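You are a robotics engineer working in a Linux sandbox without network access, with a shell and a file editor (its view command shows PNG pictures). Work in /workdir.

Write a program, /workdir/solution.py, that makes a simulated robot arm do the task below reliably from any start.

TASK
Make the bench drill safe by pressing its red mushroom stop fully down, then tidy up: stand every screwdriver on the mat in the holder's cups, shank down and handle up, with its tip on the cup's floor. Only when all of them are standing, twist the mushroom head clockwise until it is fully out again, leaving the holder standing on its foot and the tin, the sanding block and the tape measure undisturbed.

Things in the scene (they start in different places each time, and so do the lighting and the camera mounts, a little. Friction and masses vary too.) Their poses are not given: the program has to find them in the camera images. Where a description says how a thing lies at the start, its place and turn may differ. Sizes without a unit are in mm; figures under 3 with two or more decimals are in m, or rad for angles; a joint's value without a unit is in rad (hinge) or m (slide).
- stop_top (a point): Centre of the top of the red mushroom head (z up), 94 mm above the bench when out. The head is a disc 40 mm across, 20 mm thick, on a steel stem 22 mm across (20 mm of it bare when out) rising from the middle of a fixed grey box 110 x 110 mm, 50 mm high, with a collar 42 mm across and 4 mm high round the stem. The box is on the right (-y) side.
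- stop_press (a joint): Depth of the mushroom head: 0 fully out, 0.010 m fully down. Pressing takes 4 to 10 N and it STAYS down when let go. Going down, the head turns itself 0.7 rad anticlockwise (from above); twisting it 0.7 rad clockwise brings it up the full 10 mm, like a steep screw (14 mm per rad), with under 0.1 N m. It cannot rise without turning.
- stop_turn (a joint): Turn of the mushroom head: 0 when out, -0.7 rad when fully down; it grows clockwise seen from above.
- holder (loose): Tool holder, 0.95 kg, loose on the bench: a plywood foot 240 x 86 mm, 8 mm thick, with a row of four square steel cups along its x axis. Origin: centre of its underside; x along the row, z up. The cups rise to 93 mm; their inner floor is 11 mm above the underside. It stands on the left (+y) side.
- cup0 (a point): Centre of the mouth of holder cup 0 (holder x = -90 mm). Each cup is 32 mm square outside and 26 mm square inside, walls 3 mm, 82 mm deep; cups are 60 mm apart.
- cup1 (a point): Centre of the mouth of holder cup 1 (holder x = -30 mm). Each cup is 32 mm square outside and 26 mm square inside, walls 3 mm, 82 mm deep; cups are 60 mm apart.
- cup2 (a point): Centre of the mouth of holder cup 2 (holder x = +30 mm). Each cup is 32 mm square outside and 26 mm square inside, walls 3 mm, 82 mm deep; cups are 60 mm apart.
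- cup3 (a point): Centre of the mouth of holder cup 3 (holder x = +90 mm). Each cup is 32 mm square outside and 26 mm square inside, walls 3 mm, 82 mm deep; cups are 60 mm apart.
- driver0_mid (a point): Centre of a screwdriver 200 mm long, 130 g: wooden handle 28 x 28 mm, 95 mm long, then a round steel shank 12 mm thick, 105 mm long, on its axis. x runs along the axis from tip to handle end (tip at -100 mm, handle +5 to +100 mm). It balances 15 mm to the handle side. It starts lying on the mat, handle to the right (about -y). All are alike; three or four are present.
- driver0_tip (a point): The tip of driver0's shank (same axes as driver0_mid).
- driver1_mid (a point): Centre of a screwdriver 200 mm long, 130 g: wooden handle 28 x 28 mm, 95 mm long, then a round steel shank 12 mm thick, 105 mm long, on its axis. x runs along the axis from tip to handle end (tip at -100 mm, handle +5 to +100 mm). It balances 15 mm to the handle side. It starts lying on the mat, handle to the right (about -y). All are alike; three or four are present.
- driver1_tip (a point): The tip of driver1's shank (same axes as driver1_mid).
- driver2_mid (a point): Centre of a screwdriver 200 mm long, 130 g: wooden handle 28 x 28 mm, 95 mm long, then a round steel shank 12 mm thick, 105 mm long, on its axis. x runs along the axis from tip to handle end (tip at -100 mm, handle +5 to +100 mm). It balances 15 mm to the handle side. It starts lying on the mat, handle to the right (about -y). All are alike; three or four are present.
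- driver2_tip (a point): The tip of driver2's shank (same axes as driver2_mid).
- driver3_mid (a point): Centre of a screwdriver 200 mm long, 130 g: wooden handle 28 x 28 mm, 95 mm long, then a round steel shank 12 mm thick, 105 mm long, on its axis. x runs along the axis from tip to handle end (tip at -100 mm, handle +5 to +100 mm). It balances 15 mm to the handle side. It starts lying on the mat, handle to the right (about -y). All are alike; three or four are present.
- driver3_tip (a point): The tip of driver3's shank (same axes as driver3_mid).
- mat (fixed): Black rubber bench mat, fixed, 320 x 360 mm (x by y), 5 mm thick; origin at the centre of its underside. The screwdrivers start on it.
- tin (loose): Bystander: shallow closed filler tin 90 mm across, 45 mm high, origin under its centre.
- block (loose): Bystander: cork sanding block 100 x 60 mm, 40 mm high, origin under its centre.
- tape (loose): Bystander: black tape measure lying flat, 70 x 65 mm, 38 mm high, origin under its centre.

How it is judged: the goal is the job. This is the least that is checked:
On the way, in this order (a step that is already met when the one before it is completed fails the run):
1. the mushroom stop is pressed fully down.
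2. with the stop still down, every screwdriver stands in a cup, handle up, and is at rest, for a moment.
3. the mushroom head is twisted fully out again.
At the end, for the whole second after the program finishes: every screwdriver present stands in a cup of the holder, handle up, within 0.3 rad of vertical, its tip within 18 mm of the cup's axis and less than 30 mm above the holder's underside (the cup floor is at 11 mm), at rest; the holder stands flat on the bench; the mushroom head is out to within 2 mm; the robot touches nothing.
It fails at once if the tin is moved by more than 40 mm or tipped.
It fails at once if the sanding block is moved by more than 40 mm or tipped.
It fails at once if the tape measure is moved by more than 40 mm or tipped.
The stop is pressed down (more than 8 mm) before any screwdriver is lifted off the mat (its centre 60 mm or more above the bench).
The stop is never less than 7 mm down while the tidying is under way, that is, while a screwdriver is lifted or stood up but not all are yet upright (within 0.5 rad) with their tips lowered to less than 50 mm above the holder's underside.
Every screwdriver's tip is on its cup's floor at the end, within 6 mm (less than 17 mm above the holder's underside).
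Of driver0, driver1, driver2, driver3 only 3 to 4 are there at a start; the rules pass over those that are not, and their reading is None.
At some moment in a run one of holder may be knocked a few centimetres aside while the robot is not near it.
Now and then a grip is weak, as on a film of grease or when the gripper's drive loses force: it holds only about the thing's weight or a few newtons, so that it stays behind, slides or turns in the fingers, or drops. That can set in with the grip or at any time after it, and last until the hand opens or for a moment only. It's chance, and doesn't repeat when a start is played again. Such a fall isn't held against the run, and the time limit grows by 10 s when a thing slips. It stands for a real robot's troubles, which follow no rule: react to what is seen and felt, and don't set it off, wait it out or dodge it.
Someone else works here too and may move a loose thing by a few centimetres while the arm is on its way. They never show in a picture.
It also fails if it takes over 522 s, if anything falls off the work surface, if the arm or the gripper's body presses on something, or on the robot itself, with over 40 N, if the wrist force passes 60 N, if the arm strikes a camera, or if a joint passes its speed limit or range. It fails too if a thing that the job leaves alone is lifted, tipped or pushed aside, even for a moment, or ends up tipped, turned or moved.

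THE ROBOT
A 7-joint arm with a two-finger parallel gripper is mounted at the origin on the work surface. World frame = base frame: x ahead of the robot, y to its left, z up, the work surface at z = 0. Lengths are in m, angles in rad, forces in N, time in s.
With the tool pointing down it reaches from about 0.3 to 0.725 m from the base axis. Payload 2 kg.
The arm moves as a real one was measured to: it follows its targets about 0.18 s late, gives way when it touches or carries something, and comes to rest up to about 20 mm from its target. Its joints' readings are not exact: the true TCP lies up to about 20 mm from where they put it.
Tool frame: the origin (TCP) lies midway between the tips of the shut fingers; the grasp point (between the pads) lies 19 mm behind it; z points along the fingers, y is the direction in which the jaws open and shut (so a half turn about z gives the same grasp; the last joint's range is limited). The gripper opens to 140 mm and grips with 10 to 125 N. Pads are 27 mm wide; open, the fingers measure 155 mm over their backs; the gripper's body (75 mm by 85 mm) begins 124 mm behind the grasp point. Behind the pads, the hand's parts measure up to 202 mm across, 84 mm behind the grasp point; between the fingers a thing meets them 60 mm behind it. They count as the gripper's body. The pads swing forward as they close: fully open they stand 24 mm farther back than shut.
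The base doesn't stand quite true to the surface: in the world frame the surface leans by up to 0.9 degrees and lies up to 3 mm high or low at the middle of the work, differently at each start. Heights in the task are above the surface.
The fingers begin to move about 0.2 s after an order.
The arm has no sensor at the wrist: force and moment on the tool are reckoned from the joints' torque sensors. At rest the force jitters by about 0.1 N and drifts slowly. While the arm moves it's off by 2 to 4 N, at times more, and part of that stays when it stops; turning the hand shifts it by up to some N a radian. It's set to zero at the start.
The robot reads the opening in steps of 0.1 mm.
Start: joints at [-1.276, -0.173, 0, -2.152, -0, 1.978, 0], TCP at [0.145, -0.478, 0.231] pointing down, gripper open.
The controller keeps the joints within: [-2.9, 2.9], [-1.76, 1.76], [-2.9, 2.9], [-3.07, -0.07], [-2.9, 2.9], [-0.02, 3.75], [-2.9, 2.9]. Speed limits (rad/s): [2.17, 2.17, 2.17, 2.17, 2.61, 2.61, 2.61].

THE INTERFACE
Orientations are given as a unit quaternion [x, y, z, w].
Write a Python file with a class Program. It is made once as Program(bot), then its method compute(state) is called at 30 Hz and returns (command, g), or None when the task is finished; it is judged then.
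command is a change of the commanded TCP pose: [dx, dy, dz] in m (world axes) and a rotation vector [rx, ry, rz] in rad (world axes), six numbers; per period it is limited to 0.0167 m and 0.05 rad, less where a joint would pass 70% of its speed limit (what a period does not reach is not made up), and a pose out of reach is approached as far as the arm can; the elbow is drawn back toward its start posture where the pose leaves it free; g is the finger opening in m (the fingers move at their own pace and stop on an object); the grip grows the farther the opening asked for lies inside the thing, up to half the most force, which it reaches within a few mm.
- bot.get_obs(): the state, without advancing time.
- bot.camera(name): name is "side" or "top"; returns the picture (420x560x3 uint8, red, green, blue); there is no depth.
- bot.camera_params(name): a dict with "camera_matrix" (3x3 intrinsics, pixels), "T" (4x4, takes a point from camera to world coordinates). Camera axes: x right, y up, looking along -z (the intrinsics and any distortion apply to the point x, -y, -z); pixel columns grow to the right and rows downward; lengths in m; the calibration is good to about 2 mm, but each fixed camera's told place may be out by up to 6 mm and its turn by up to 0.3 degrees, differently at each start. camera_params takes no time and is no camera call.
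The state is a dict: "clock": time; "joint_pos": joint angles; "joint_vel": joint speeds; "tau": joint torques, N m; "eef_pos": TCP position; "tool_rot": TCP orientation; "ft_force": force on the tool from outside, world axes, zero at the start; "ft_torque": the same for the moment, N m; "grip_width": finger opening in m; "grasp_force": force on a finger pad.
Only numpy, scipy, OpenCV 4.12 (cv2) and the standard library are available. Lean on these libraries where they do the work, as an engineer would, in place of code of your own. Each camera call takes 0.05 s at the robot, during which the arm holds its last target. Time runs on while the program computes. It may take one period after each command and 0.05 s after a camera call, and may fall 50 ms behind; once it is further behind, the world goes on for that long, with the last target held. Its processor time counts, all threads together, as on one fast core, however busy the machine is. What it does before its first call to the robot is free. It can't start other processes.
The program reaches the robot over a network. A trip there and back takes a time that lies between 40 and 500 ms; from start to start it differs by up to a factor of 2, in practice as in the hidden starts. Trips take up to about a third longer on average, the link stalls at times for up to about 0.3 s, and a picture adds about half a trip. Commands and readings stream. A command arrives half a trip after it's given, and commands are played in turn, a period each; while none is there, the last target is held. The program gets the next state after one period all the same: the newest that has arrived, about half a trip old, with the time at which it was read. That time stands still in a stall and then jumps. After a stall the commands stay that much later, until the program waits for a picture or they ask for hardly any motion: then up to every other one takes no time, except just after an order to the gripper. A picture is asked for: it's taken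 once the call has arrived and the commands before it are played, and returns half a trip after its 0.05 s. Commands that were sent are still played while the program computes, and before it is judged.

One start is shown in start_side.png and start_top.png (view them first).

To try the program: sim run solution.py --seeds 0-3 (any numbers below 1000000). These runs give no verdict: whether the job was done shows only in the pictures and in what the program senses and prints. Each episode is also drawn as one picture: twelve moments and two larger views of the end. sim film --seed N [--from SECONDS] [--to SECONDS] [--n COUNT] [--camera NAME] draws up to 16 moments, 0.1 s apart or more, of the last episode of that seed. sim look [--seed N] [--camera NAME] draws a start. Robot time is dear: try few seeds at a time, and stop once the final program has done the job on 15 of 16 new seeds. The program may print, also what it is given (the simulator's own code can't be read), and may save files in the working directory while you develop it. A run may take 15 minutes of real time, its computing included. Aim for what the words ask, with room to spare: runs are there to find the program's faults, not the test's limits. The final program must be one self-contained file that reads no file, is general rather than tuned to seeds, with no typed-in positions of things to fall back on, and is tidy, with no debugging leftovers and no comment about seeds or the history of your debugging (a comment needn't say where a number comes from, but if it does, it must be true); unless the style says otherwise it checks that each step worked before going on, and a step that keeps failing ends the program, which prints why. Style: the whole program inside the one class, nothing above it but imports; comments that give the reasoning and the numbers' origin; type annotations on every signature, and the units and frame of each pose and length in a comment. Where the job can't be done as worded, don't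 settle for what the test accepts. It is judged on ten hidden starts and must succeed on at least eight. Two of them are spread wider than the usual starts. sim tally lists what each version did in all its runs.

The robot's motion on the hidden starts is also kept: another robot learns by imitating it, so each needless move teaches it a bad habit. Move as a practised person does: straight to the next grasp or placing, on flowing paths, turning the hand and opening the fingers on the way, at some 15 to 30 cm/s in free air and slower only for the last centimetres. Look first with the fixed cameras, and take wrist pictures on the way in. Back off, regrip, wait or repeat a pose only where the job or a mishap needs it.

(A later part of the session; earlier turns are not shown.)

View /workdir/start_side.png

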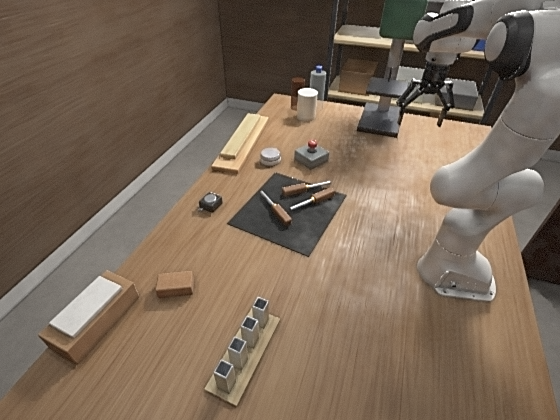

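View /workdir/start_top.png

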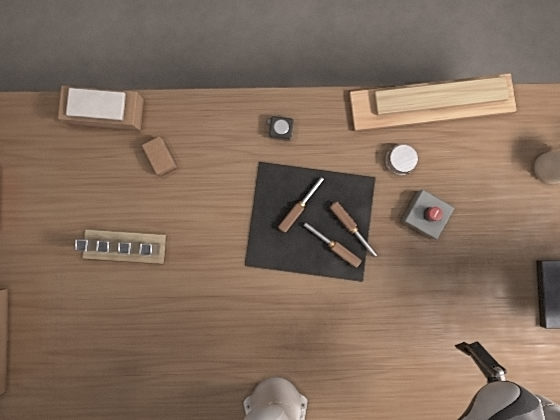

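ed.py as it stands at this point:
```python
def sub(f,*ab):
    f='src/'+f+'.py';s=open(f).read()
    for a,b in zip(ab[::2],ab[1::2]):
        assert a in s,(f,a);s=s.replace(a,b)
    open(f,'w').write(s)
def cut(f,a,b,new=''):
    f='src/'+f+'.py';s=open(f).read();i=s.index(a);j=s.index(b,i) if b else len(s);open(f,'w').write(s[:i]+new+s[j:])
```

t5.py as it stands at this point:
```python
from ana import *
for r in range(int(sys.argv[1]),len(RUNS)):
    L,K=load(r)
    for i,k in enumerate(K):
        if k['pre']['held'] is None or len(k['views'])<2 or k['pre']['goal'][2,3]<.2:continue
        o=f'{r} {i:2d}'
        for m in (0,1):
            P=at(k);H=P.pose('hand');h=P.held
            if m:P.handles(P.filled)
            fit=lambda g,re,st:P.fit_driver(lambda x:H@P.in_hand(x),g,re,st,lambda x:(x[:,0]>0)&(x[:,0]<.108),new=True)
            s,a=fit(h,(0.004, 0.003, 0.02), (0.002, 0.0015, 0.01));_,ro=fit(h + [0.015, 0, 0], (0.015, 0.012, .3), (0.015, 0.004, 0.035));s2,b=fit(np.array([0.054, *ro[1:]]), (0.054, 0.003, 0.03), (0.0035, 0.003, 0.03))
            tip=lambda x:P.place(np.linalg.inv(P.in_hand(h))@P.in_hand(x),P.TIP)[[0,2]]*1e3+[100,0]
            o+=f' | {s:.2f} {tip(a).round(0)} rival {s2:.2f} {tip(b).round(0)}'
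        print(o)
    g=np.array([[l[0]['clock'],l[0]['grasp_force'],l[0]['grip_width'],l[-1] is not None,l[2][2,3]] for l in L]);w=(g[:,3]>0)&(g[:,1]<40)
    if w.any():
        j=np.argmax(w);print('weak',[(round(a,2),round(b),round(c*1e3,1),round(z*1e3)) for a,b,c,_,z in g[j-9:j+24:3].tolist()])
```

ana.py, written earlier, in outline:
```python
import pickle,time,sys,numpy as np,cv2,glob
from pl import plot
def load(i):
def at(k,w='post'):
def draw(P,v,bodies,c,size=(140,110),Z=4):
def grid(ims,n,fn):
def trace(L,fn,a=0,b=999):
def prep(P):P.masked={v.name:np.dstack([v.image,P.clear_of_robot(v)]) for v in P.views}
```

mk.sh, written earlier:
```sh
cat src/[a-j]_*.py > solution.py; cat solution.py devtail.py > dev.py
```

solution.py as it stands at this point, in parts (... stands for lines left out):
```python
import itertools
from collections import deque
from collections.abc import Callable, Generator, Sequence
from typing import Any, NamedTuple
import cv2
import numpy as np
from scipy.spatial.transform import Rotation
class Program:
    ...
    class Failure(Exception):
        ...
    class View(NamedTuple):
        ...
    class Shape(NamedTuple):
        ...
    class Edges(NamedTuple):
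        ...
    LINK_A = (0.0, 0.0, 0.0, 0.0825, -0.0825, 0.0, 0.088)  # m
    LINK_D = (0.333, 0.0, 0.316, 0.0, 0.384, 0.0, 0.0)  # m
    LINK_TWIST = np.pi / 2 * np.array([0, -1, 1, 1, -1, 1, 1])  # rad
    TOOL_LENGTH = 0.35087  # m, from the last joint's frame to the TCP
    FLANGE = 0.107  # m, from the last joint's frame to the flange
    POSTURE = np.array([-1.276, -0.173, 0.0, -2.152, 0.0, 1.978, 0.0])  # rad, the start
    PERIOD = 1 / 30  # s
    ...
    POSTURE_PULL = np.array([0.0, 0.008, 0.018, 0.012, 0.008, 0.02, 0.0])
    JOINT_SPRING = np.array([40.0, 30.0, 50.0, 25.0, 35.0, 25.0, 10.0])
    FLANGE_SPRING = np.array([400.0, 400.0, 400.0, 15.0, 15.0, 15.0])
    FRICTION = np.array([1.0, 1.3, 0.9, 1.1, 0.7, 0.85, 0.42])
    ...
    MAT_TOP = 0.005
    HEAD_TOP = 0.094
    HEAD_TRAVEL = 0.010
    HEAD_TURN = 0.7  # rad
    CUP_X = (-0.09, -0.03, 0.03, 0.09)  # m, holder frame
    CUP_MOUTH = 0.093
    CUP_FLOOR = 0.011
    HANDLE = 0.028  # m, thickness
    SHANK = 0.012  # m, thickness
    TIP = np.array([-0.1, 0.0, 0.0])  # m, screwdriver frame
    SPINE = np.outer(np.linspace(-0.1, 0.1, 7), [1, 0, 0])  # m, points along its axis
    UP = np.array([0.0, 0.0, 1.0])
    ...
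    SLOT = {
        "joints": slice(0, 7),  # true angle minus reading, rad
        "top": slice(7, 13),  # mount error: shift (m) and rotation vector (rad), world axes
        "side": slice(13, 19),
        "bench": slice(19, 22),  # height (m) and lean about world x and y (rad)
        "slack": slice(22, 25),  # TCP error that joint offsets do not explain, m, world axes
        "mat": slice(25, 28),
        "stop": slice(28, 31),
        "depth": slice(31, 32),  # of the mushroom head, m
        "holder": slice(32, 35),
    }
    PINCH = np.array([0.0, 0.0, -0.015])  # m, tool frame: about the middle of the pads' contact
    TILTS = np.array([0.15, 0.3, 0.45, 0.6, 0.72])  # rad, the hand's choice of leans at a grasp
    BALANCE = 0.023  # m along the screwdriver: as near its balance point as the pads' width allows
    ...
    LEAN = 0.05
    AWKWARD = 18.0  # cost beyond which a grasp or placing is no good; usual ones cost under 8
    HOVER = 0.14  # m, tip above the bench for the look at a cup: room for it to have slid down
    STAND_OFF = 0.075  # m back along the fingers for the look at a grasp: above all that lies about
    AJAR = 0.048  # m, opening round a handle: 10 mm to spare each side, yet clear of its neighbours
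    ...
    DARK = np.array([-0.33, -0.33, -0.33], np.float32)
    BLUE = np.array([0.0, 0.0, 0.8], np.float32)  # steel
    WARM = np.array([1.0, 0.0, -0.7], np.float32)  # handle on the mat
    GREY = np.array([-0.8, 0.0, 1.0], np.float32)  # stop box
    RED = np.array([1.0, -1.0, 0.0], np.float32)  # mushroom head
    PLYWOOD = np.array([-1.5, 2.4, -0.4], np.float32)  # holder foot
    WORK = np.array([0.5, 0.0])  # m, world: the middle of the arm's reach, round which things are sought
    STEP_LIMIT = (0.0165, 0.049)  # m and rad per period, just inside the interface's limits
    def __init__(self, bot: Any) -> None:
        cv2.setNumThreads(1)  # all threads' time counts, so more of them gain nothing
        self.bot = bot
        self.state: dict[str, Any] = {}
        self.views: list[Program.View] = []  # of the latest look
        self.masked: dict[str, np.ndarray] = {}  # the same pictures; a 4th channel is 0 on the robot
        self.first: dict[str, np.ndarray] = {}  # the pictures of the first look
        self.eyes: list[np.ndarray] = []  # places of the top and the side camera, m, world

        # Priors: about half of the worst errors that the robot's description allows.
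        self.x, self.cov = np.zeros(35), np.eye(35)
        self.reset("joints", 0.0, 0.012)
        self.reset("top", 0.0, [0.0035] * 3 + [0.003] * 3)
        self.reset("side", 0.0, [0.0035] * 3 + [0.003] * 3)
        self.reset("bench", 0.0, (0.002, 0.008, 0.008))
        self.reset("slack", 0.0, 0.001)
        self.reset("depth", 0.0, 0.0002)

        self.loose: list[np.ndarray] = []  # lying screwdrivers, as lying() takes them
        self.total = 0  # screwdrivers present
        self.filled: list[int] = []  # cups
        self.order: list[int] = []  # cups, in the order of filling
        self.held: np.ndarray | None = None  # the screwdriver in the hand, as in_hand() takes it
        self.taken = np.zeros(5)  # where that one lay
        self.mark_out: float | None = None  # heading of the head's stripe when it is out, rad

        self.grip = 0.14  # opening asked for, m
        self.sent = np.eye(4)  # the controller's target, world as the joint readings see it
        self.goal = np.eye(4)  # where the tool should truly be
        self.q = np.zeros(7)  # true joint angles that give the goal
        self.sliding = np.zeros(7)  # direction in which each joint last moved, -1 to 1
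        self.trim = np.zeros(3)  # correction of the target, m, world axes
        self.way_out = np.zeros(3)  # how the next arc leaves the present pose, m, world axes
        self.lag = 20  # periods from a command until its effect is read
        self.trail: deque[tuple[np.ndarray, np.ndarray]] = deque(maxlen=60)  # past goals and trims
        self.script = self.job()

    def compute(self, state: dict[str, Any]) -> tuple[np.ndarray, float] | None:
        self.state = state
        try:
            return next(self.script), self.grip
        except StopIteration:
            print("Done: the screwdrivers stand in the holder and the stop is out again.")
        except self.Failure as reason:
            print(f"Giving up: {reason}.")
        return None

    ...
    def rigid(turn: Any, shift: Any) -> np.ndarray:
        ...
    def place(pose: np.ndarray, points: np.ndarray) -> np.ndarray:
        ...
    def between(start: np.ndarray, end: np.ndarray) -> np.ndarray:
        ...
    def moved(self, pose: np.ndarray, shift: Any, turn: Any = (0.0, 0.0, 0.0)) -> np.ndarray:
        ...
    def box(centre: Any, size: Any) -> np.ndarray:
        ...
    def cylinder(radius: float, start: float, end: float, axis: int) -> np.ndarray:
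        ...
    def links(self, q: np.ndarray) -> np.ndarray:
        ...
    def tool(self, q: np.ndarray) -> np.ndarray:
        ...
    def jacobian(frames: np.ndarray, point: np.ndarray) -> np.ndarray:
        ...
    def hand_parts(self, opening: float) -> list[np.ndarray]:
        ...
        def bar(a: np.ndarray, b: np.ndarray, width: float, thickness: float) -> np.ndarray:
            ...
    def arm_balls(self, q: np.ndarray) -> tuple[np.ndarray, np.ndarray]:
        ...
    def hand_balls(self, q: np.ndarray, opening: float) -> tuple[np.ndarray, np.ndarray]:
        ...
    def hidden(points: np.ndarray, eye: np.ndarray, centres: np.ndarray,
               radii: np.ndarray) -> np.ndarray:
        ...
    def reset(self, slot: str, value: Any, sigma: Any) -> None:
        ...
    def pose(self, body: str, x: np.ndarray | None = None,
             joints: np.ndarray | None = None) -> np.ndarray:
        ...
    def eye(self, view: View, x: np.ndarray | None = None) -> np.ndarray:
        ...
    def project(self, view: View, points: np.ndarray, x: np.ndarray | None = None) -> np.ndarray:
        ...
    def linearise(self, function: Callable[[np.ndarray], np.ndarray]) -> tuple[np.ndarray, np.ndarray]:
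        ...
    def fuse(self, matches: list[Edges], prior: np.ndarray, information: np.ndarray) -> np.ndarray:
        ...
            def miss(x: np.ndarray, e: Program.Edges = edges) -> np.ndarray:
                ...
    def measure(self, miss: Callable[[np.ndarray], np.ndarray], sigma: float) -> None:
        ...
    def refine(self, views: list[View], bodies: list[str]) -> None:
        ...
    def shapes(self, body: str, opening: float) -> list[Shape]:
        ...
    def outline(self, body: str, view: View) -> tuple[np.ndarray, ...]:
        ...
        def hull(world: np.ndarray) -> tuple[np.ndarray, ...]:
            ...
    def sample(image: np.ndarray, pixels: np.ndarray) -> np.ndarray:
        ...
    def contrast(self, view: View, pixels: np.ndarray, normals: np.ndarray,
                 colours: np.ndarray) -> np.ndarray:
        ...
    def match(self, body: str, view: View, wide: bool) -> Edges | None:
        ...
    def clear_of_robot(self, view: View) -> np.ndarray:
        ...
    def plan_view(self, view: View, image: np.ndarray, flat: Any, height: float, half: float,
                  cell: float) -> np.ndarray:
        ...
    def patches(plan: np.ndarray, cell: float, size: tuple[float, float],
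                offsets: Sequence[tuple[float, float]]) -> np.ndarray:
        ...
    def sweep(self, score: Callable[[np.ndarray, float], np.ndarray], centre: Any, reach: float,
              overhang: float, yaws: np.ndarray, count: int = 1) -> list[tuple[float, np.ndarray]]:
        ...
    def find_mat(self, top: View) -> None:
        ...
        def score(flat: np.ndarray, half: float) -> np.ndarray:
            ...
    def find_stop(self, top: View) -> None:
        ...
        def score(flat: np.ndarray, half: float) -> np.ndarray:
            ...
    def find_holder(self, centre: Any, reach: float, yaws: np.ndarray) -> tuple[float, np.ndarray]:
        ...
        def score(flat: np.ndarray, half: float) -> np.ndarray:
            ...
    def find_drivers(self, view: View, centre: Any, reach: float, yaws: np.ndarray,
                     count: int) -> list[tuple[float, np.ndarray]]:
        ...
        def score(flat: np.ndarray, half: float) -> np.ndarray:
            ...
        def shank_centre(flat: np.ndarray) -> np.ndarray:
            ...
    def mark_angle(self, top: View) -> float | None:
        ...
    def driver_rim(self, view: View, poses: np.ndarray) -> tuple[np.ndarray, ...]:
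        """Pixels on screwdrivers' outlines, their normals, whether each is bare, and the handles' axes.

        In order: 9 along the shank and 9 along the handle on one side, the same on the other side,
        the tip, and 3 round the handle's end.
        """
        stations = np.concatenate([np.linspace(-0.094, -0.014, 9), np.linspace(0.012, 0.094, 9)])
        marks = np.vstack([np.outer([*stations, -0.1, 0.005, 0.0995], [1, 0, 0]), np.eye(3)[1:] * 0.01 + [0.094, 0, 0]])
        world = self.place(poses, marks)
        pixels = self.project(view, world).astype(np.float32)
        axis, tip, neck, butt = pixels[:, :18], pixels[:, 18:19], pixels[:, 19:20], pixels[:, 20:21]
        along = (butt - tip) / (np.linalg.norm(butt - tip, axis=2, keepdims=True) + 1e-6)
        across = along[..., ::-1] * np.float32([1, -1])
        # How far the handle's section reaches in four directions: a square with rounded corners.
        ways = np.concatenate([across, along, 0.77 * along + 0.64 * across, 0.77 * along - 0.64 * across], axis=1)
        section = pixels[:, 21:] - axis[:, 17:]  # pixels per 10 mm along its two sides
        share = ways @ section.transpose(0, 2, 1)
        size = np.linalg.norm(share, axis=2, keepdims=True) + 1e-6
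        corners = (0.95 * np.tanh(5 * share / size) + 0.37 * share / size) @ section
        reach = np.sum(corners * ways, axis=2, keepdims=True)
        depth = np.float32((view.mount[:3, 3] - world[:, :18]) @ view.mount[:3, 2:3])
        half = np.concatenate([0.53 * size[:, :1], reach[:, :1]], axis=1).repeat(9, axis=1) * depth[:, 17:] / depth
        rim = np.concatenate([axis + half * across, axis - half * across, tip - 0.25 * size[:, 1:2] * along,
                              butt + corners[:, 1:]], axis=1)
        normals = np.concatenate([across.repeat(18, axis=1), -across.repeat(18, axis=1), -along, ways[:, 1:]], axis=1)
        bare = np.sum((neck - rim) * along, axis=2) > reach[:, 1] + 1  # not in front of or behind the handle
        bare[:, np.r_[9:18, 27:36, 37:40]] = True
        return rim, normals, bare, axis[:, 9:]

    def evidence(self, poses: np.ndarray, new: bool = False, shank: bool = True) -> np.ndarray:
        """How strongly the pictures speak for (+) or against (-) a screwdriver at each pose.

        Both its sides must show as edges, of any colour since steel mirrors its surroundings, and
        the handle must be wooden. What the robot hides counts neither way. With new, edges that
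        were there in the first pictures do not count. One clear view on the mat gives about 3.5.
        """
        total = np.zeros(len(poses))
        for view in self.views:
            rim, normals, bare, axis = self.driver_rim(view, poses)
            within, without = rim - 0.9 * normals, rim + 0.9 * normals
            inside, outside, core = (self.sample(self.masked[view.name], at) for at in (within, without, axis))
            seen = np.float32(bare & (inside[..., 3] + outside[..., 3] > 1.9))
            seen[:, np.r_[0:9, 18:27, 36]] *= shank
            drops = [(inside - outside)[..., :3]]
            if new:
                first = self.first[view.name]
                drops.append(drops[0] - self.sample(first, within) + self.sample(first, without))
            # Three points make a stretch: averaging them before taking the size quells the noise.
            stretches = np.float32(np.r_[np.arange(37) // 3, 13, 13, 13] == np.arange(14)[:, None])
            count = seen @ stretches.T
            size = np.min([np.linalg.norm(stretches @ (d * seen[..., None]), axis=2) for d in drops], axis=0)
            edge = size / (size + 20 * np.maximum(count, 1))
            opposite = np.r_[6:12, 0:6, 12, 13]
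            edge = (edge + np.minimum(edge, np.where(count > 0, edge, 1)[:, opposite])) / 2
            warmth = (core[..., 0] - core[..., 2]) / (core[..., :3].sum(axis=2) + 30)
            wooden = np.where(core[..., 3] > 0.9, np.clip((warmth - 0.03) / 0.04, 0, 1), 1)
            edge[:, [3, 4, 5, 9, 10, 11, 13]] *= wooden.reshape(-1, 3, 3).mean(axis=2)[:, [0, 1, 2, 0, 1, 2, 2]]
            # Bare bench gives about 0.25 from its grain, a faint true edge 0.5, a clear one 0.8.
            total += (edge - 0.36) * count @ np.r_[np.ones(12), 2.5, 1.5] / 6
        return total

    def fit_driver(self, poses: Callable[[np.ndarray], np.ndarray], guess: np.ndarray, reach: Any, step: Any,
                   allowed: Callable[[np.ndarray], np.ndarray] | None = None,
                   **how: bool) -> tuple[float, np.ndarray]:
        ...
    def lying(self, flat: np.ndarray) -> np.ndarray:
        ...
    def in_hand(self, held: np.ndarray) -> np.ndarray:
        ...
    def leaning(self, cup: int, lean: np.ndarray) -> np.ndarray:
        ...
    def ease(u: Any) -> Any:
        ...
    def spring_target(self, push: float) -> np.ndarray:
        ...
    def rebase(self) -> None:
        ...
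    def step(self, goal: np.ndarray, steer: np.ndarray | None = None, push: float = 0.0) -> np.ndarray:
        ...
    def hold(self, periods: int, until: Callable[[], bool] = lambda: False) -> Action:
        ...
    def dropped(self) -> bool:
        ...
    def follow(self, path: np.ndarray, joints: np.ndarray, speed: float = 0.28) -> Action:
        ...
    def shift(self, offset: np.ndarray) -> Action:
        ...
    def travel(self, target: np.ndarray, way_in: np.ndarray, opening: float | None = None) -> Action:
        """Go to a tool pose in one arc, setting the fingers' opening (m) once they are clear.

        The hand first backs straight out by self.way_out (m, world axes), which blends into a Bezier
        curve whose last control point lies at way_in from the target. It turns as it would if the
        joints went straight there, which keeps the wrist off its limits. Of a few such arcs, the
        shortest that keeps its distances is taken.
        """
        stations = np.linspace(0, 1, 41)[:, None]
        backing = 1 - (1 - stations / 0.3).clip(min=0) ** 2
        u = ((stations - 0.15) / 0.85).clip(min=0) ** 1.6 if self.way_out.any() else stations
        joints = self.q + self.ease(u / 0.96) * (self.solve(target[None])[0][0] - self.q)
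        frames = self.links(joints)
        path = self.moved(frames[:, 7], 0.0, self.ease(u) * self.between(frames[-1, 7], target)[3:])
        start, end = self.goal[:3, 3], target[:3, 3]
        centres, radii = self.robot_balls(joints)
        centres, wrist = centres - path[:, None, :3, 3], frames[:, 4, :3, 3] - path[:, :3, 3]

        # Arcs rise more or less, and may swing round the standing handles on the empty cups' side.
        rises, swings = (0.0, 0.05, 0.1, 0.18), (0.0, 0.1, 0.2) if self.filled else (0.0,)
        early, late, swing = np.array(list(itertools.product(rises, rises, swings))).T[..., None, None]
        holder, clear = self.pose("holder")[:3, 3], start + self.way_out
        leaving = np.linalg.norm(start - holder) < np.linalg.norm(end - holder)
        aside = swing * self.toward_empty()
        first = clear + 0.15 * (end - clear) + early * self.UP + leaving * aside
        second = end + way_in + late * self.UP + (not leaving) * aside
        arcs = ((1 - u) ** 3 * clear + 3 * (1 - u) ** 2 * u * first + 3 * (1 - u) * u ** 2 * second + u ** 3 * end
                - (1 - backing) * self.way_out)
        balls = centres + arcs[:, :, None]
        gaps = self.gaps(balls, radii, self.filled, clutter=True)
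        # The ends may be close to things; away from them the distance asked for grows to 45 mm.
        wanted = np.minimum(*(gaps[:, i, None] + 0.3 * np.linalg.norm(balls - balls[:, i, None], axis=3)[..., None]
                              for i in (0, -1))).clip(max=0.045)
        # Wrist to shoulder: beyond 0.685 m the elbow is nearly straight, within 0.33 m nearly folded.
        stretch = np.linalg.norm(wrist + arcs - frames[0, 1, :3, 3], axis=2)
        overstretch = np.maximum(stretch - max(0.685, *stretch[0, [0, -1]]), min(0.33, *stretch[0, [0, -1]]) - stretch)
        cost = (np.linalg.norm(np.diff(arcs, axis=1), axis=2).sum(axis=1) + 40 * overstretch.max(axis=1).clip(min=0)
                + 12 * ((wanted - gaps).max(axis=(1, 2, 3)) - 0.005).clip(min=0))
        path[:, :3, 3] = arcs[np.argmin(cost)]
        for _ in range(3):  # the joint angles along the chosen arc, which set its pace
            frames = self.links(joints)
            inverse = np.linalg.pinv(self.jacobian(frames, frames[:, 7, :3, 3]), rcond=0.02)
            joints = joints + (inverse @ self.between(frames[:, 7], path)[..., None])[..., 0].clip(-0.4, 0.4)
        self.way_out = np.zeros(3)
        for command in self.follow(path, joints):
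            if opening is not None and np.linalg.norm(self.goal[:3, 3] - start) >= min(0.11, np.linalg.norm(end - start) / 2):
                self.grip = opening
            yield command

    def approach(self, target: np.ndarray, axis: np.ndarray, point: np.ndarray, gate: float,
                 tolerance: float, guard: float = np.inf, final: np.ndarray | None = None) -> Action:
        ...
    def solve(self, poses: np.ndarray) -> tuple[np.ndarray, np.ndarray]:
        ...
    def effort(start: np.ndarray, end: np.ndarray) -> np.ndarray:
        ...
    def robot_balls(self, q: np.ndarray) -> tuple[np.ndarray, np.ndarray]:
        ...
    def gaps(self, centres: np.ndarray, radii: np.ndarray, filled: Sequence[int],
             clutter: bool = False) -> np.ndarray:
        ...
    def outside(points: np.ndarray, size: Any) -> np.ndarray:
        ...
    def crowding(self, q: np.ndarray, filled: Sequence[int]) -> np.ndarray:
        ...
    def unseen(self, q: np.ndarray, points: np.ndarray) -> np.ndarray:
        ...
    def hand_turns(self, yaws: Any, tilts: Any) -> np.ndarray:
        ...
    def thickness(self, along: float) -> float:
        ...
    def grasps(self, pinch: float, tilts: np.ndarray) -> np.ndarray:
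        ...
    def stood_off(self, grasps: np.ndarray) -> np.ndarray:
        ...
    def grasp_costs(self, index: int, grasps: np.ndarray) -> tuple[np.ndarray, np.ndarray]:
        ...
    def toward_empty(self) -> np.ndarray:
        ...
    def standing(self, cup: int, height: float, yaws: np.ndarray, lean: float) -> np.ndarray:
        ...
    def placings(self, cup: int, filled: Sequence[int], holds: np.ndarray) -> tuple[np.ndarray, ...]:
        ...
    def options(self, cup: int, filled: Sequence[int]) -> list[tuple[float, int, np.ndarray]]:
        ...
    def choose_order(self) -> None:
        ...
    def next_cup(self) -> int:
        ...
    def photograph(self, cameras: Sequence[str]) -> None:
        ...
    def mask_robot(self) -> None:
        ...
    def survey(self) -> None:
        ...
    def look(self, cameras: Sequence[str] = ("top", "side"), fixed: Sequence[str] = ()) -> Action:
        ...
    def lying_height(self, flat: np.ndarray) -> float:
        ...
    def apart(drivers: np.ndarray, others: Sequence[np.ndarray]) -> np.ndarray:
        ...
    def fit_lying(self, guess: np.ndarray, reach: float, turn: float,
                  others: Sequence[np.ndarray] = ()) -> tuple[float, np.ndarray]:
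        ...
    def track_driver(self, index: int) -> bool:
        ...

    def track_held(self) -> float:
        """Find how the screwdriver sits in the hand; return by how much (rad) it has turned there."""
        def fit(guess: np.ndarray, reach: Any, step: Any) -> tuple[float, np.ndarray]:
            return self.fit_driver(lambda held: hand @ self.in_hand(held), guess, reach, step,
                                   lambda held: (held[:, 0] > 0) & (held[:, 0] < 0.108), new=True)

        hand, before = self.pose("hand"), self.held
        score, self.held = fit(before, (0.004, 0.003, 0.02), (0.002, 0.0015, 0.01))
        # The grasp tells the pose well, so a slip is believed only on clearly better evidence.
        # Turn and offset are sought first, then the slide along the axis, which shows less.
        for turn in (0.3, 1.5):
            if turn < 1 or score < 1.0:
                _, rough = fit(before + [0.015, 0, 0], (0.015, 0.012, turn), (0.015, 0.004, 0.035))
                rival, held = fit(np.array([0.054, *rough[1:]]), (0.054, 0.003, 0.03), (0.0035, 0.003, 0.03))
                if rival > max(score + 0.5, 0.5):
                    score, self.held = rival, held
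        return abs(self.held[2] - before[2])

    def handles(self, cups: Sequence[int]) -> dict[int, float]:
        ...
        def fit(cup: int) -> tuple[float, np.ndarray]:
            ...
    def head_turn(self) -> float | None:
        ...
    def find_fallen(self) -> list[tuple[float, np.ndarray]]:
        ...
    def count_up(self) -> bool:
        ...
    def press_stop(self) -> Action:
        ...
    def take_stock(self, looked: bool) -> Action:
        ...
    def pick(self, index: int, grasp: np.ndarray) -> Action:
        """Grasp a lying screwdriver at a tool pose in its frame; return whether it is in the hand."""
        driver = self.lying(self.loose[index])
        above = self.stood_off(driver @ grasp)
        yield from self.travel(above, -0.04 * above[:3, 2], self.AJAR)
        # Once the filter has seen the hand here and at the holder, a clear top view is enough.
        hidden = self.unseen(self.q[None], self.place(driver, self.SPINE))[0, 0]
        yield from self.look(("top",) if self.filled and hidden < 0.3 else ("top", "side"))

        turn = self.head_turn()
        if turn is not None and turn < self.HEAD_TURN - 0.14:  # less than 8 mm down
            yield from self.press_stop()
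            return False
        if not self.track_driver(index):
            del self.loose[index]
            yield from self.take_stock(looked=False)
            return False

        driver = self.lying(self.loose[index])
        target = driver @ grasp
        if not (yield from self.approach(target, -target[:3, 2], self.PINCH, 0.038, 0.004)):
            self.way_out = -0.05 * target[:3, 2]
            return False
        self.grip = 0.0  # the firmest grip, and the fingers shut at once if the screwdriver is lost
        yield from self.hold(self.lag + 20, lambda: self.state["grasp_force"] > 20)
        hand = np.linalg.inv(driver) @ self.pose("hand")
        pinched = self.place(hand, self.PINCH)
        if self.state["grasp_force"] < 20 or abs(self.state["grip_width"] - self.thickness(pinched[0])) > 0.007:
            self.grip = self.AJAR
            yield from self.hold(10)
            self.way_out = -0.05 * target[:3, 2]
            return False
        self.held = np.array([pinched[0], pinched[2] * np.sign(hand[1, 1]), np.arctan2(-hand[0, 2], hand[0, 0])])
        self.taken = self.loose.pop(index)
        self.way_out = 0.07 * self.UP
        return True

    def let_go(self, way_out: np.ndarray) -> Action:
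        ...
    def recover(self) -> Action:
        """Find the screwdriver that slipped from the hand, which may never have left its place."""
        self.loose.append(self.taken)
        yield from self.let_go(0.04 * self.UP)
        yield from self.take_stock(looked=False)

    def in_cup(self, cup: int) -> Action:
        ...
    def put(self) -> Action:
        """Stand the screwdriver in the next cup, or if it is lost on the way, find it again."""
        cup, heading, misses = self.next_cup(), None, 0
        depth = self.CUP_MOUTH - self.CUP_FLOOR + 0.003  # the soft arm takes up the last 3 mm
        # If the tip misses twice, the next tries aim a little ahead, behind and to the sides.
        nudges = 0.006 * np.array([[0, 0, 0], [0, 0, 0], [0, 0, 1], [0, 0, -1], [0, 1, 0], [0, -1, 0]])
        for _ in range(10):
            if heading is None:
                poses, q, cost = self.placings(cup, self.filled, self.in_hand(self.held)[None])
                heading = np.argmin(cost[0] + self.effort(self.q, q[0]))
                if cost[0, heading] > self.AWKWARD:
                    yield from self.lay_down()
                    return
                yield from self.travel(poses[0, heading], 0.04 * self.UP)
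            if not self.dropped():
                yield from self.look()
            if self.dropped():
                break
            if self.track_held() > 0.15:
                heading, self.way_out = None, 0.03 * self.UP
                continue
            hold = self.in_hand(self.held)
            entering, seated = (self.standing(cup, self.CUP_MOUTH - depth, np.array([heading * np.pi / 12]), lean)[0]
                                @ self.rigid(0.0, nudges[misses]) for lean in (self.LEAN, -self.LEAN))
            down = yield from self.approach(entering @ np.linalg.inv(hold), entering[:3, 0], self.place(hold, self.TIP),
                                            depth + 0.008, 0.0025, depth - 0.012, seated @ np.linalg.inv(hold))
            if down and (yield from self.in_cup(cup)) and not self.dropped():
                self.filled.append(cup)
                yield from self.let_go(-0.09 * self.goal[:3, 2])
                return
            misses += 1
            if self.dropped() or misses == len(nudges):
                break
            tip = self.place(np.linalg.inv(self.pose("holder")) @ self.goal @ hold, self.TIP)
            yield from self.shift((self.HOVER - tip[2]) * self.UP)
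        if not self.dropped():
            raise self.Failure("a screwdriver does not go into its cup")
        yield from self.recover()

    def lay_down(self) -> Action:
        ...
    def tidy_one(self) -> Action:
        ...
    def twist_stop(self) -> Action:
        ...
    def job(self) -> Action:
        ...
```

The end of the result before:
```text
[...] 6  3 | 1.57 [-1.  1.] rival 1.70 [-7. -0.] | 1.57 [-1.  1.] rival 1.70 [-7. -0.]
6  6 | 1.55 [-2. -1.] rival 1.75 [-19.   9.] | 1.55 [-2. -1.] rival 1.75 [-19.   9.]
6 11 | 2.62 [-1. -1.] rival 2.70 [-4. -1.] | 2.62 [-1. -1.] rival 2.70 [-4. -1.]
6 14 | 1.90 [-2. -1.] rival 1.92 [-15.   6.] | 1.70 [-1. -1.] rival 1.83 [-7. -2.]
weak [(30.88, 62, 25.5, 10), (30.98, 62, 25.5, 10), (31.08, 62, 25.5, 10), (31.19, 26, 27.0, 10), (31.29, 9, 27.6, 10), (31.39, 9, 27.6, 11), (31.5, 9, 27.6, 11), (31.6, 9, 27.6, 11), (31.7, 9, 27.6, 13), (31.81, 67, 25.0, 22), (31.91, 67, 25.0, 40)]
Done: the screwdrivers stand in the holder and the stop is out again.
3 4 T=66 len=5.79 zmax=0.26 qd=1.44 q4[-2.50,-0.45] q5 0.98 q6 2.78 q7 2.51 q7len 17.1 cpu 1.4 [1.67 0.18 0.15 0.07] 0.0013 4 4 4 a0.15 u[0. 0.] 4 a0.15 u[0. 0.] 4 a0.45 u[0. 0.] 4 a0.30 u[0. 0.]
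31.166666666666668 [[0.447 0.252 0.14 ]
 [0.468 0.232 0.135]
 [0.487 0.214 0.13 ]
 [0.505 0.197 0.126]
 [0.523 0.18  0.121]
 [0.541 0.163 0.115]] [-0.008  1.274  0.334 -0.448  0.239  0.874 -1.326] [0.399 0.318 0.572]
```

```bash
cd /workdir; python3 - <<'E'
from ed import *
sub('f2_fit','''        the tip, and 3 round the handle's end.''','''        the tip, 3 round the handle's end, and 3 on the near edge of that end if it faces the camera.''',
'''butt + corners[:, 1:]], axis=1)''','''butt + corners[:, 1:], butt - corners[:, 1:]], axis=1)''',
'''-along, ways[:, 1:]], axis=1)''','''-along,
                                  ways[:, 1:], -ways[:, 1:]], axis=1)''',
'''        bare[:, np.r_[9:18, 27:36, 37:40]] = True
''','''        bare[:, np.r_[9:18, 27:36, 37:40]] = True
        toward = view.mount[:3, 3] - world[:, 20]
        bare[:, 40:] = (np.sum(toward * poses[:, :3, 0], axis=1) > 0.6 * np.linalg.norm(toward, axis=1))[:, None]
''','np.r_[np.arange(37) // 3, 13, 13, 13] == np.arange(14)[:, None]','np.r_[np.arange(37) // 3, 13, 13, 13, 14, 14, 14] == np.arange(15)[:, None]',
'np.r_[6:12, 0:6, 12, 13]','np.r_[6:12, 0:6, 12, 14, 13]','[3, 4, 5, 9, 10, 11, 13]','[3, 4, 5, 9, 10, 11, 13, 14]','[0, 1, 2, 0, 1, 2, 2]','[0, 1, 2, 0, 1, 2, 2, 2]','np.r_[np.ones(12), 2.5, 1.5]','np.r_[np.ones(12), 2.5, 1.5, 1.5]')
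cut('g_motion','        # Arcs rise more','        arcs = (','''        # Arcs rise more or less. They may bend toward the base, or at the end nearer the holder
        # swing round the standing handles on the empty cups' side.
        holder, clear = self.pose("holder")[:3, 3], start + self.way_out
        nearer = np.eye(2)[int(np.linalg.norm(start - holder) > np.linalg.norm(end - holder))]
        bends = [np.zeros((2, 3)), -0.25 * np.array([clear, end]) * [1, 1, 0]]
        bends += [swing * np.outer(nearer, self.toward_empty()) for swing in (0.1, 0.2) if self.filled]
        rises = [np.outer(pair, self.UP) for pair in itertools.product((0.0, 0.05, 0.1, 0.18), repeat=2)]
        controls = np.array([bend + rise for bend in bends for rise in rises]) + [clear + 0.15 * (end - clear), end + way_in]
        first, second = controls[:, :1], controls[:, 1:]
''')
sub('b_init','''        self.taken =''','''        self.loosened = False  # whether its grip has been felt to weaken, or it has hit something
        self.taken =''','''        self.state = state
        try''','''        self.state = state
        self.loosened |= self.held is not None and state["grasp_force"] < 30  # half the usual
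        try''')
sub('j_task','''        self.taken = self.loose.pop(index)
''','''        self.taken, self.loosened = self.loose.pop(index), False
''','self.hold(self.lag + 20, lambda: self.state["grasp_force"] > 20)','self.hold(self.lag + 20, lambda: self.state["grasp_force"] > 45)',
'''            misses += 1
''','''            misses, self.loosened = misses + 1, True
''','''        """Find the screwdriver that slipped from the hand, which may never have left its place."""
        self.loose.append(self.taken)
        yield from self.let_go(0.04 * self.UP)
        yield from self.take_stock(looked=False)
''','''        """Find the screwdriver that slipped from the hand."""
        self.loose.append(self.taken)
        if np.linalg.norm(self.pose("hand")[:2, 3] - self.taken[:2]) < 0.08:
            # It stayed behind or fell straight back, so the look before the next grasp will do.
            self.grip, self.held = self.AJAR, None
            return
        yield from self.let_go(0.04 * self.UP)
        yield from self.take_stock(looked=False)
''')
sub('i_look','''        hand, before = self.pose("hand"), self.held
''','''        hand, before = self.pose("hand"), self.held
        self.handles(self.filled[-2:])  # masks the neighbours
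''','''        # The grasp tells the pose well, so a slip is believed only on clearly better evidence.
''','''        # The grasp tells the pose well, so a slip that was not felt needs far better evidence.
''','if rival > max(score + 0.5, 0.5):','if rival > max(0.5, score + 0.3 if self.loosened else 1.4 * score + 0.3):','if turn < 1 or score < 1.0:','if turn < 1 or score < 1.0 or self.loosened:')
E
sh mk.sh; export OMP_NUM_THREADS=1 OPENBLAS_NUM_THREADS=1; python3 t5.py 1 | grep -v weak | sed 's/|[^|]*|/|/' > o0 & python3 dry.py 100 | grep -v Done | cut -c1-120 > o1; wait; cat o0 o1;  python3 -c "
from ana import *
for r,ii in ((0,(10,11)),(1,(7,12)),(2,(11,)),(3,(8,)),(4,(6,18)),(5,(16,)),(6,(9,16))):
  L,K=load(r)
  for i in ii:
    if r==0:K[i]['post']={k:(v[:35] if k=='x' else v[:35,:35] if k=='cov' else v) for k,v in K[i]['post'].items()}
    P=at(K[i]);print(r,i,P.filled,{k:round(float(v),2) for k,v in sorted(P.handles(range(4)).items())})"
```

```text
1  3 | 1.78 [-2.  2.] rival 2.03 [-6.  6.]
1  5 | 2.33 [-0.  1.] rival 2.31 [0. 1.]
1  9 | 1.42 [-1.  3.] rival 1.55 [-12.   2.]
1 11 | 2.22 [-1.  1.] rival 2.23 [-4.  1.]
2  4 | 2.23 [-1.  4.] rival 2.89 [-8.  7.]
2  6 | 2.44 [1. 0.] rival 2.71 [-3.  1.]
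2  8 | 1.67 [ 2. -2.] rival 1.67 [ 2. -3.]
2 10 | 2.88 [-2.  2.] rival 2.92 [-3.  3.]
3  3 | 1.31 [-2.  3.] rival 1.73 [-9.  7.]
3  5 | 0.99 [ 2. -2.] rival 1.52 [-12.  10.]
3  7 | 1.72 [-2.  3.] rival 1.79 [-18.   6.]
4  3 | 3.15 [-4. -0.] rival 3.27 [-5. -0.]
4  8 | 1.55 [0. 2.] rival 1.82 [-14.  -5.]
4 10 | 1.24 [-1.  0.] rival 1.39 [-15.  -7.]
4 13 | 1.16 [-0.  1.] rival 1.37 [-6.  5.]
4 16 | 1.34 [-2.  1.] rival 1.76 [-3. 23.]
5  3 | 0.98 [1. 0.] rival 0.98 [-16.  15.]
5  5 | 0.72 [0. 1.] rival 1.58 [ 1. 15.]
5  8 | 1.97 [-1.  2.] rival 1.99 [-1.  3.]
5 11 | 1.58 [1. 0.] rival 1.69 [-6. -3.]
5 14 | 2.68 [-0. -1.] rival 2.46 [-11.  -2.]
6  3 | 1.76 [-1. -2.] rival 1.70 [-15.  -6.]
6  6 | 1.59 [-0.  0.] rival 1.80 [-14.   5.]
6 11 | 2.99 [-1. -0.] rival 3.07 [-4. -1.]
6 14 | 1.77 [-2. -1.] rival 1.70 [-15.   6.]
0 4 T=65 len=5.71 zmax=0.27 qd=1.20 q4[-2.71,-1.08] q5 1.34 q6 2.32 q7 2.28 q7len 17.6 cpu 1.6 [1.99 0.19 0.16 0.08] 0.0
1 4 T=67 len=5.90 zmax=0.26 qd=1.16 q4[-2.65,-1.07] q5 1.33 q6 2.78 q7 2.28 q7len 19.4 cpu 1.3 [1.49 0.15 0.14 0.08] 0.0
2 4 T=68 len=6.80 zmax=0.36 qd=1.18 q4[-2.67,-1.75] q5 1.40 q6 2.39 q7 2.42 q7len 15.8 cpu 1.3 [1.55 0.21 0.14 0.08] 0.0
3 4 T=67 len=5.94 zmax=0.26 qd=1.14 q4[-2.50,-1.06] q5 0.98 q6 2.78 q7 2.53 q7len 17.3 cpu 1.3 [1.53 0.16 0.14 0.07] 0.0
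4 4 T=65 len=5.97 zmax=0.27 qd=1.34 q4[-2.76,-0.92] q5 1.42 q6 2.81 q7 2.17 q7len 17.1 cpu 1.3 [1.61 0.15 0.14 0.07] 0.0
5 4 T=66 len=6.69 zmax=0.26 qd=1.22 q4[-2.67,-1.13] q5 1.53 q6 2.63 q7 2.46 q7len 16.3 cpu 1.2 [1.4  0.17 0.15 0.07] 0.0
6 4 T=66 len=5.40 zmax=0.28 qd=1.12 q4[-2.62,-1.11] q5 1.14 q6 2.78 q7 2.46 q7len 18.7 cpu 1.3 [1.59 0.18 0.13 0.08] 0.0
7 4 T=67 len=6.33 zmax=0.26 qd=1.19 q4[-2.63,-1.00] q5 1.18 q6 2.78 q7 2.31 q7len 17.7 cpu 1.3 [1.52 0.14 0.13 0.07] 0.0
8 4 T=67 len=6.41 zmax=0.28 qd=1.12 q4[-2.72,-1.09] q5 1.22 q6 2.83 q7 2.43 q7len 18.4 cpu 1.2 [1.47 0.13 0.13 0.06] 0.0
9 4 T=67 len=6.56 zmax=0.27 qd=1.21 q4[-2.78,-0.95] q5 1.35 q6 2.79 q7 2.24 q7len 15.8 cpu 1.2 [1.39 0.2  0.14 0.09] 0.0
10 4 T=66 len=6.27 zmax=0.27 qd=1.14 q4[-2.63,-1.07] q5 1.37 q6 2.80 q7 2.25 q7len 15.9 cpu 1.4 [1.69 0.18 0.16 0.09] 0.
11 4 T=69 len=6.97 zmax=0.35 qd=1.44 q4[-2.50,-1.09] q5 1.15 q6 2.77 q7 2.65 q7len 22.3 cpu 1.5 [1.85 0.14 0.14 0.08] 0.
0 10 [0, 1, 2, 3] {0: 0.25, 1: 2.61, 2: 2.08, 3: -0.14}
0 11 [0, 1, 2, 3] {0: 0.3, 1: 2.55, 2: 1.85, 3: 0.01}
1 7 [0, 1] {0: 0.92, 1: 1.24, 2: -1.48, 3: -1.79}
1 12 [1, 0, 2, 3] {0: 2.02, 1: 2.28, 2: 1.39, 3: 0.62}
2 11 [0, 1, 2, 3] {0: -0.01, 1: 2.62, 2: 0.23, 3: 1.41}
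3 8 [0, 1, 2] {0: 2.34, 1: 2.53, 2: 1.96, 3: -1.74}
4 6 [3] {0: -1.13, 1: -0.43, 2: -0.61, 3: 1.84}
4 18 [3, 2, 1, 0] {0: 2.39, 1: 1.41, 2: 2.43, 3: 1.82}
5 16 [0, 1, 2, 3] {0: 2.13, 1: 2.58, 2: 1.64, 3: 1.0}
6 9 [3, 2] {0: -0.89, 1: -0.99, 2: 1.62, 3: 1.91}
6 16 [3, 2, 1, 0] {0: 1.9, 1: 1.2, 2: 2.18, 3: 2.0}
```

```bash
cd /workdir; python3 - <<'E'
from ed import *
sub('i_look','score + 0.3 if self.loosened else 1.4 * score + 0.3','(1.0 if self.loosened else 1.3) * score + 0.55')
E
sh mk.sh; cat > summ.py <<'E'
import re,sys
for l in open('out.txt'):
    l=l.rstrip()
    if re.search(r'head_turn \(\) -> (0\.[67]|None)|track_driver.*True +0\.0|options|approach True \S+\+[0-3]\.|printed:|drawn',l):continue
    if l.strip().startswith('[') :
        m=re.search(r'off=\[(.*?)\].*hv=(\S+)',l)
        if m and (max(abs(float(x)) for x in m[1].split())<14 or '[0]' in l) and float(m[2])>.3 and '-v' not in sys.argv:continue
        l=re.sub(r' trim=\[.*?\]','',l)
    m=re.search(r'track_held \(\) -> (\S+)',l)
    if m and float(m[1])<.03 and '-v' not in sys.argv:continue
    print(l[:230])
E
sim run dev.py --seeds 5-8 > out.txt; python3 summ.py
```

```text
seed 5: ran (68.05 s, 1.95 s of it while the program computed)
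  peaks (forces smoothed over 0.04 s; joint_speed as a share of its limit): {'wrist_N': 22.09, 'joint_speed': 0.47}; upsets: ['holder knocked at 25.5 s']
    dump run_1799221709.062
        touch -2.8
        handles ([],) -> {}    0.02s
        in_cup True ['top'] [ 0.7 -2.6 14.6] [ 3.6 -1.6 96.6]
        handles ([3],) -> {3: 1.27}    0.02s
        in_cup True ['side'] [ 0.5 -0.9 16.2] [ 2.6 -0.2 98.2]
        handles ([3, 2],) -> {3: 2.38, 2: 1.78}    0.04s
        in_cup True ['top'] [-0.5 -3.1 12.8] [ 2.7 -2.6 94.7]
        handles ([3, 2, 1],) -> {3: 2.55, 1: 2.17, 2: 1.46}    0.06s
        head_turn () -> 0.0    0.00s
    Done: the screwdrivers stand in the holder and the stop is out again.
seed 6: ran (63.73 s, 2.12 s of it while the program computed)
  peaks (forces smoothed over 0.04 s; joint_speed as a share of its limit): {'wrist_N': 21.52, 'joint_speed': 0.39}; upsets: ['holder knocked at 9.0 s']
    dump run_1799221709.085
        touch -1.4
        handles ([],) -> {}    0.02s
    [4] t=21.9 ts cpu=0.27 off=[-0.5  0.4  5. ] hv=0.22 hol=[0.4893 0.4346 2.0998] q=[ 0.19  0.84  0.35 -1.36  0.73  1.69  1.  ]
        in_cup True ['top', 'side'] [-1.9  0.5 12.6] [ 1.1  0.1 94.6]
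        handles ([3],) -> {3: 2.53}    0.03s
        in_cup True ['side'] [ 0.4  2.  10. ] [ 3.7  2.  92. ]
    [9] t=47.3 ts cpu=0.19 off=[ 1.8  3.  -3. ] hv=0.29 hol=[0.4898 0.4343 2.1099] q=[-0.17  0.5   0.33 -1.91  1.29  1.67  0.81]
        handles ([3, 2],) -> {3: 3.48, 2: 2.11}    0.04s
    [10] t=51.5 s cpu=0.03 off=[-2.8  0.9  3.9] hv=0.29 hol=[0.4898 0.4342 2.1101] q=[-0.17  0.68  0.38 -1.91  1.21  1.84  0.64]
        in_cup True ['side'] [-1.8  1.7 11.3] [ 2.2  1.9 93.2]
        handles ([3, 2, 1],) -> {2: 2.55, 1: 2.46, 3: 1.99}    0.06s
        head_turn () -> -0.0    0.00s
    Done: the screwdrivers stand in the holder and the stop is out again.
seed 7: ran (91.07 s, 2.35 s of it while the program computed)
  peaks (forces smoothed over 0.04 s; joint_speed as a share of its limit): {'wrist_N': 22.39, 'joint_speed': 0.5}; upsets: ['holder knocked at 14.4 s']
    dump run_1799221708.948
        touch -0.6
        handles ([],) -> {}    0.01s
        approach True 19.8+4.3s trim [ 0.2 -3.4  0.2]
        in_cup True ['top'] [ 0.8 -2.7 14.9] [ 3.1 -2.6 96.8]
        handles ([3],) -> {3: 1.71}    0.02s
        in_cup True ['side'] [-4.4  2.   8.7] [-0.7  1.9 90.6]
        handles ([3, 2],) -> {2: 2.03, 3: 1.87}    0.04s
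        approach True 52.9+4.3s trim [-2.6 -3.9 -1. ]
        in_cup True ['top'] [ 2.  -4.9 16. ] [ 4.7 -4.6 97.9]
        handles ([2, 1],) -> {2: 2.25, 1: 2.0}    0.05s
        in_cup True ['side'] [-2.9  3.4 14.7] [ 1.1  2.7 96.6]
        handles ([3, 2, 1, 0],) -> {2: 1.82, 0: 1.28, 3: 1.13, 1: 0.4}    0.20s
        head_turn () -> 0.001    0.00s
    Done: the screwdrivers stand in the holder and the stop is out again.
seed 8: ran (84.68 s, 3.82 s of it while the program computed)
  peaks (forces smoothed over 0.04 s; joint_speed as a share of its limit): {'wrist_N': 20.25, 'joint_speed': 0.45}; upsets: ['holder knocked at 28.8 s']
    dump run_1799221709.055
        touch -1.1
        handles ([],) -> {}    0.01s
        in_cup True ['side'] [-0.5 -4.  17.7] [-3.4 -3.  99.6]
        handles ([0],) -> {0: 2.15}    0.03s
        in_cup True ['side'] [-4.6 -2.1 17.3] [-7.5 -1.4 99.2]
        handles ([0, 1],) -> {0: 2.0, 1: 0.99}    0.06s
        in_cup True ['side'] [3.1 0.6 9.2] [-0.7  0.8 91.1]
        handles ([1, 2],) -> {2: 2.11, 1: 0.23}    0.06s
        in_cup True ['top'] [-0.1  0.2 14.9] [-3.3  0.5 96.8]
        handles ([0, 1, 2, 3],) -> {2: 2.6, 0: 2.16, 3: 1.12, 1: -0.24}    0.21s
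        handles (range(0, 4),) -> {2: 2.6, 0: 2.16, 3: 1.12, 1: -0.24}    0.21s
        find_fallen () -> [(np.float64(-0.8509529332319896), array([0.5759, 0.3543, 5.1525, 0.014 , 0.    ])), (np.float64(-3.482856000463168), array([0.833 , 0.1923, 1.56  , 0.014 , 0.    ]))]    2.24s
        count_up () -> False ([], [0, 1, 2, 3]) > ([], [0, 1, 2, 3]) 2.46s
        handles (range(0, 4),) -> {2: 2.57, 0: 2.07, 3: 1.2, 1: 0.18}    0.11s
        find_fallen () -> [(np.float64(-0.1649930104613304), array([ 0.5442,  0.4019, -1.1704,  0.1115, -0.3886]))]    2.18s
        count_up () -> True ([], [0, 1, 2, 3]) > ([], [0, 1, 2, 3]) 2.29s
        head_turn () -> -0.014    0.00s
    Done: the screwdrivers stand in the holder and the stop is out again.
4 run
```

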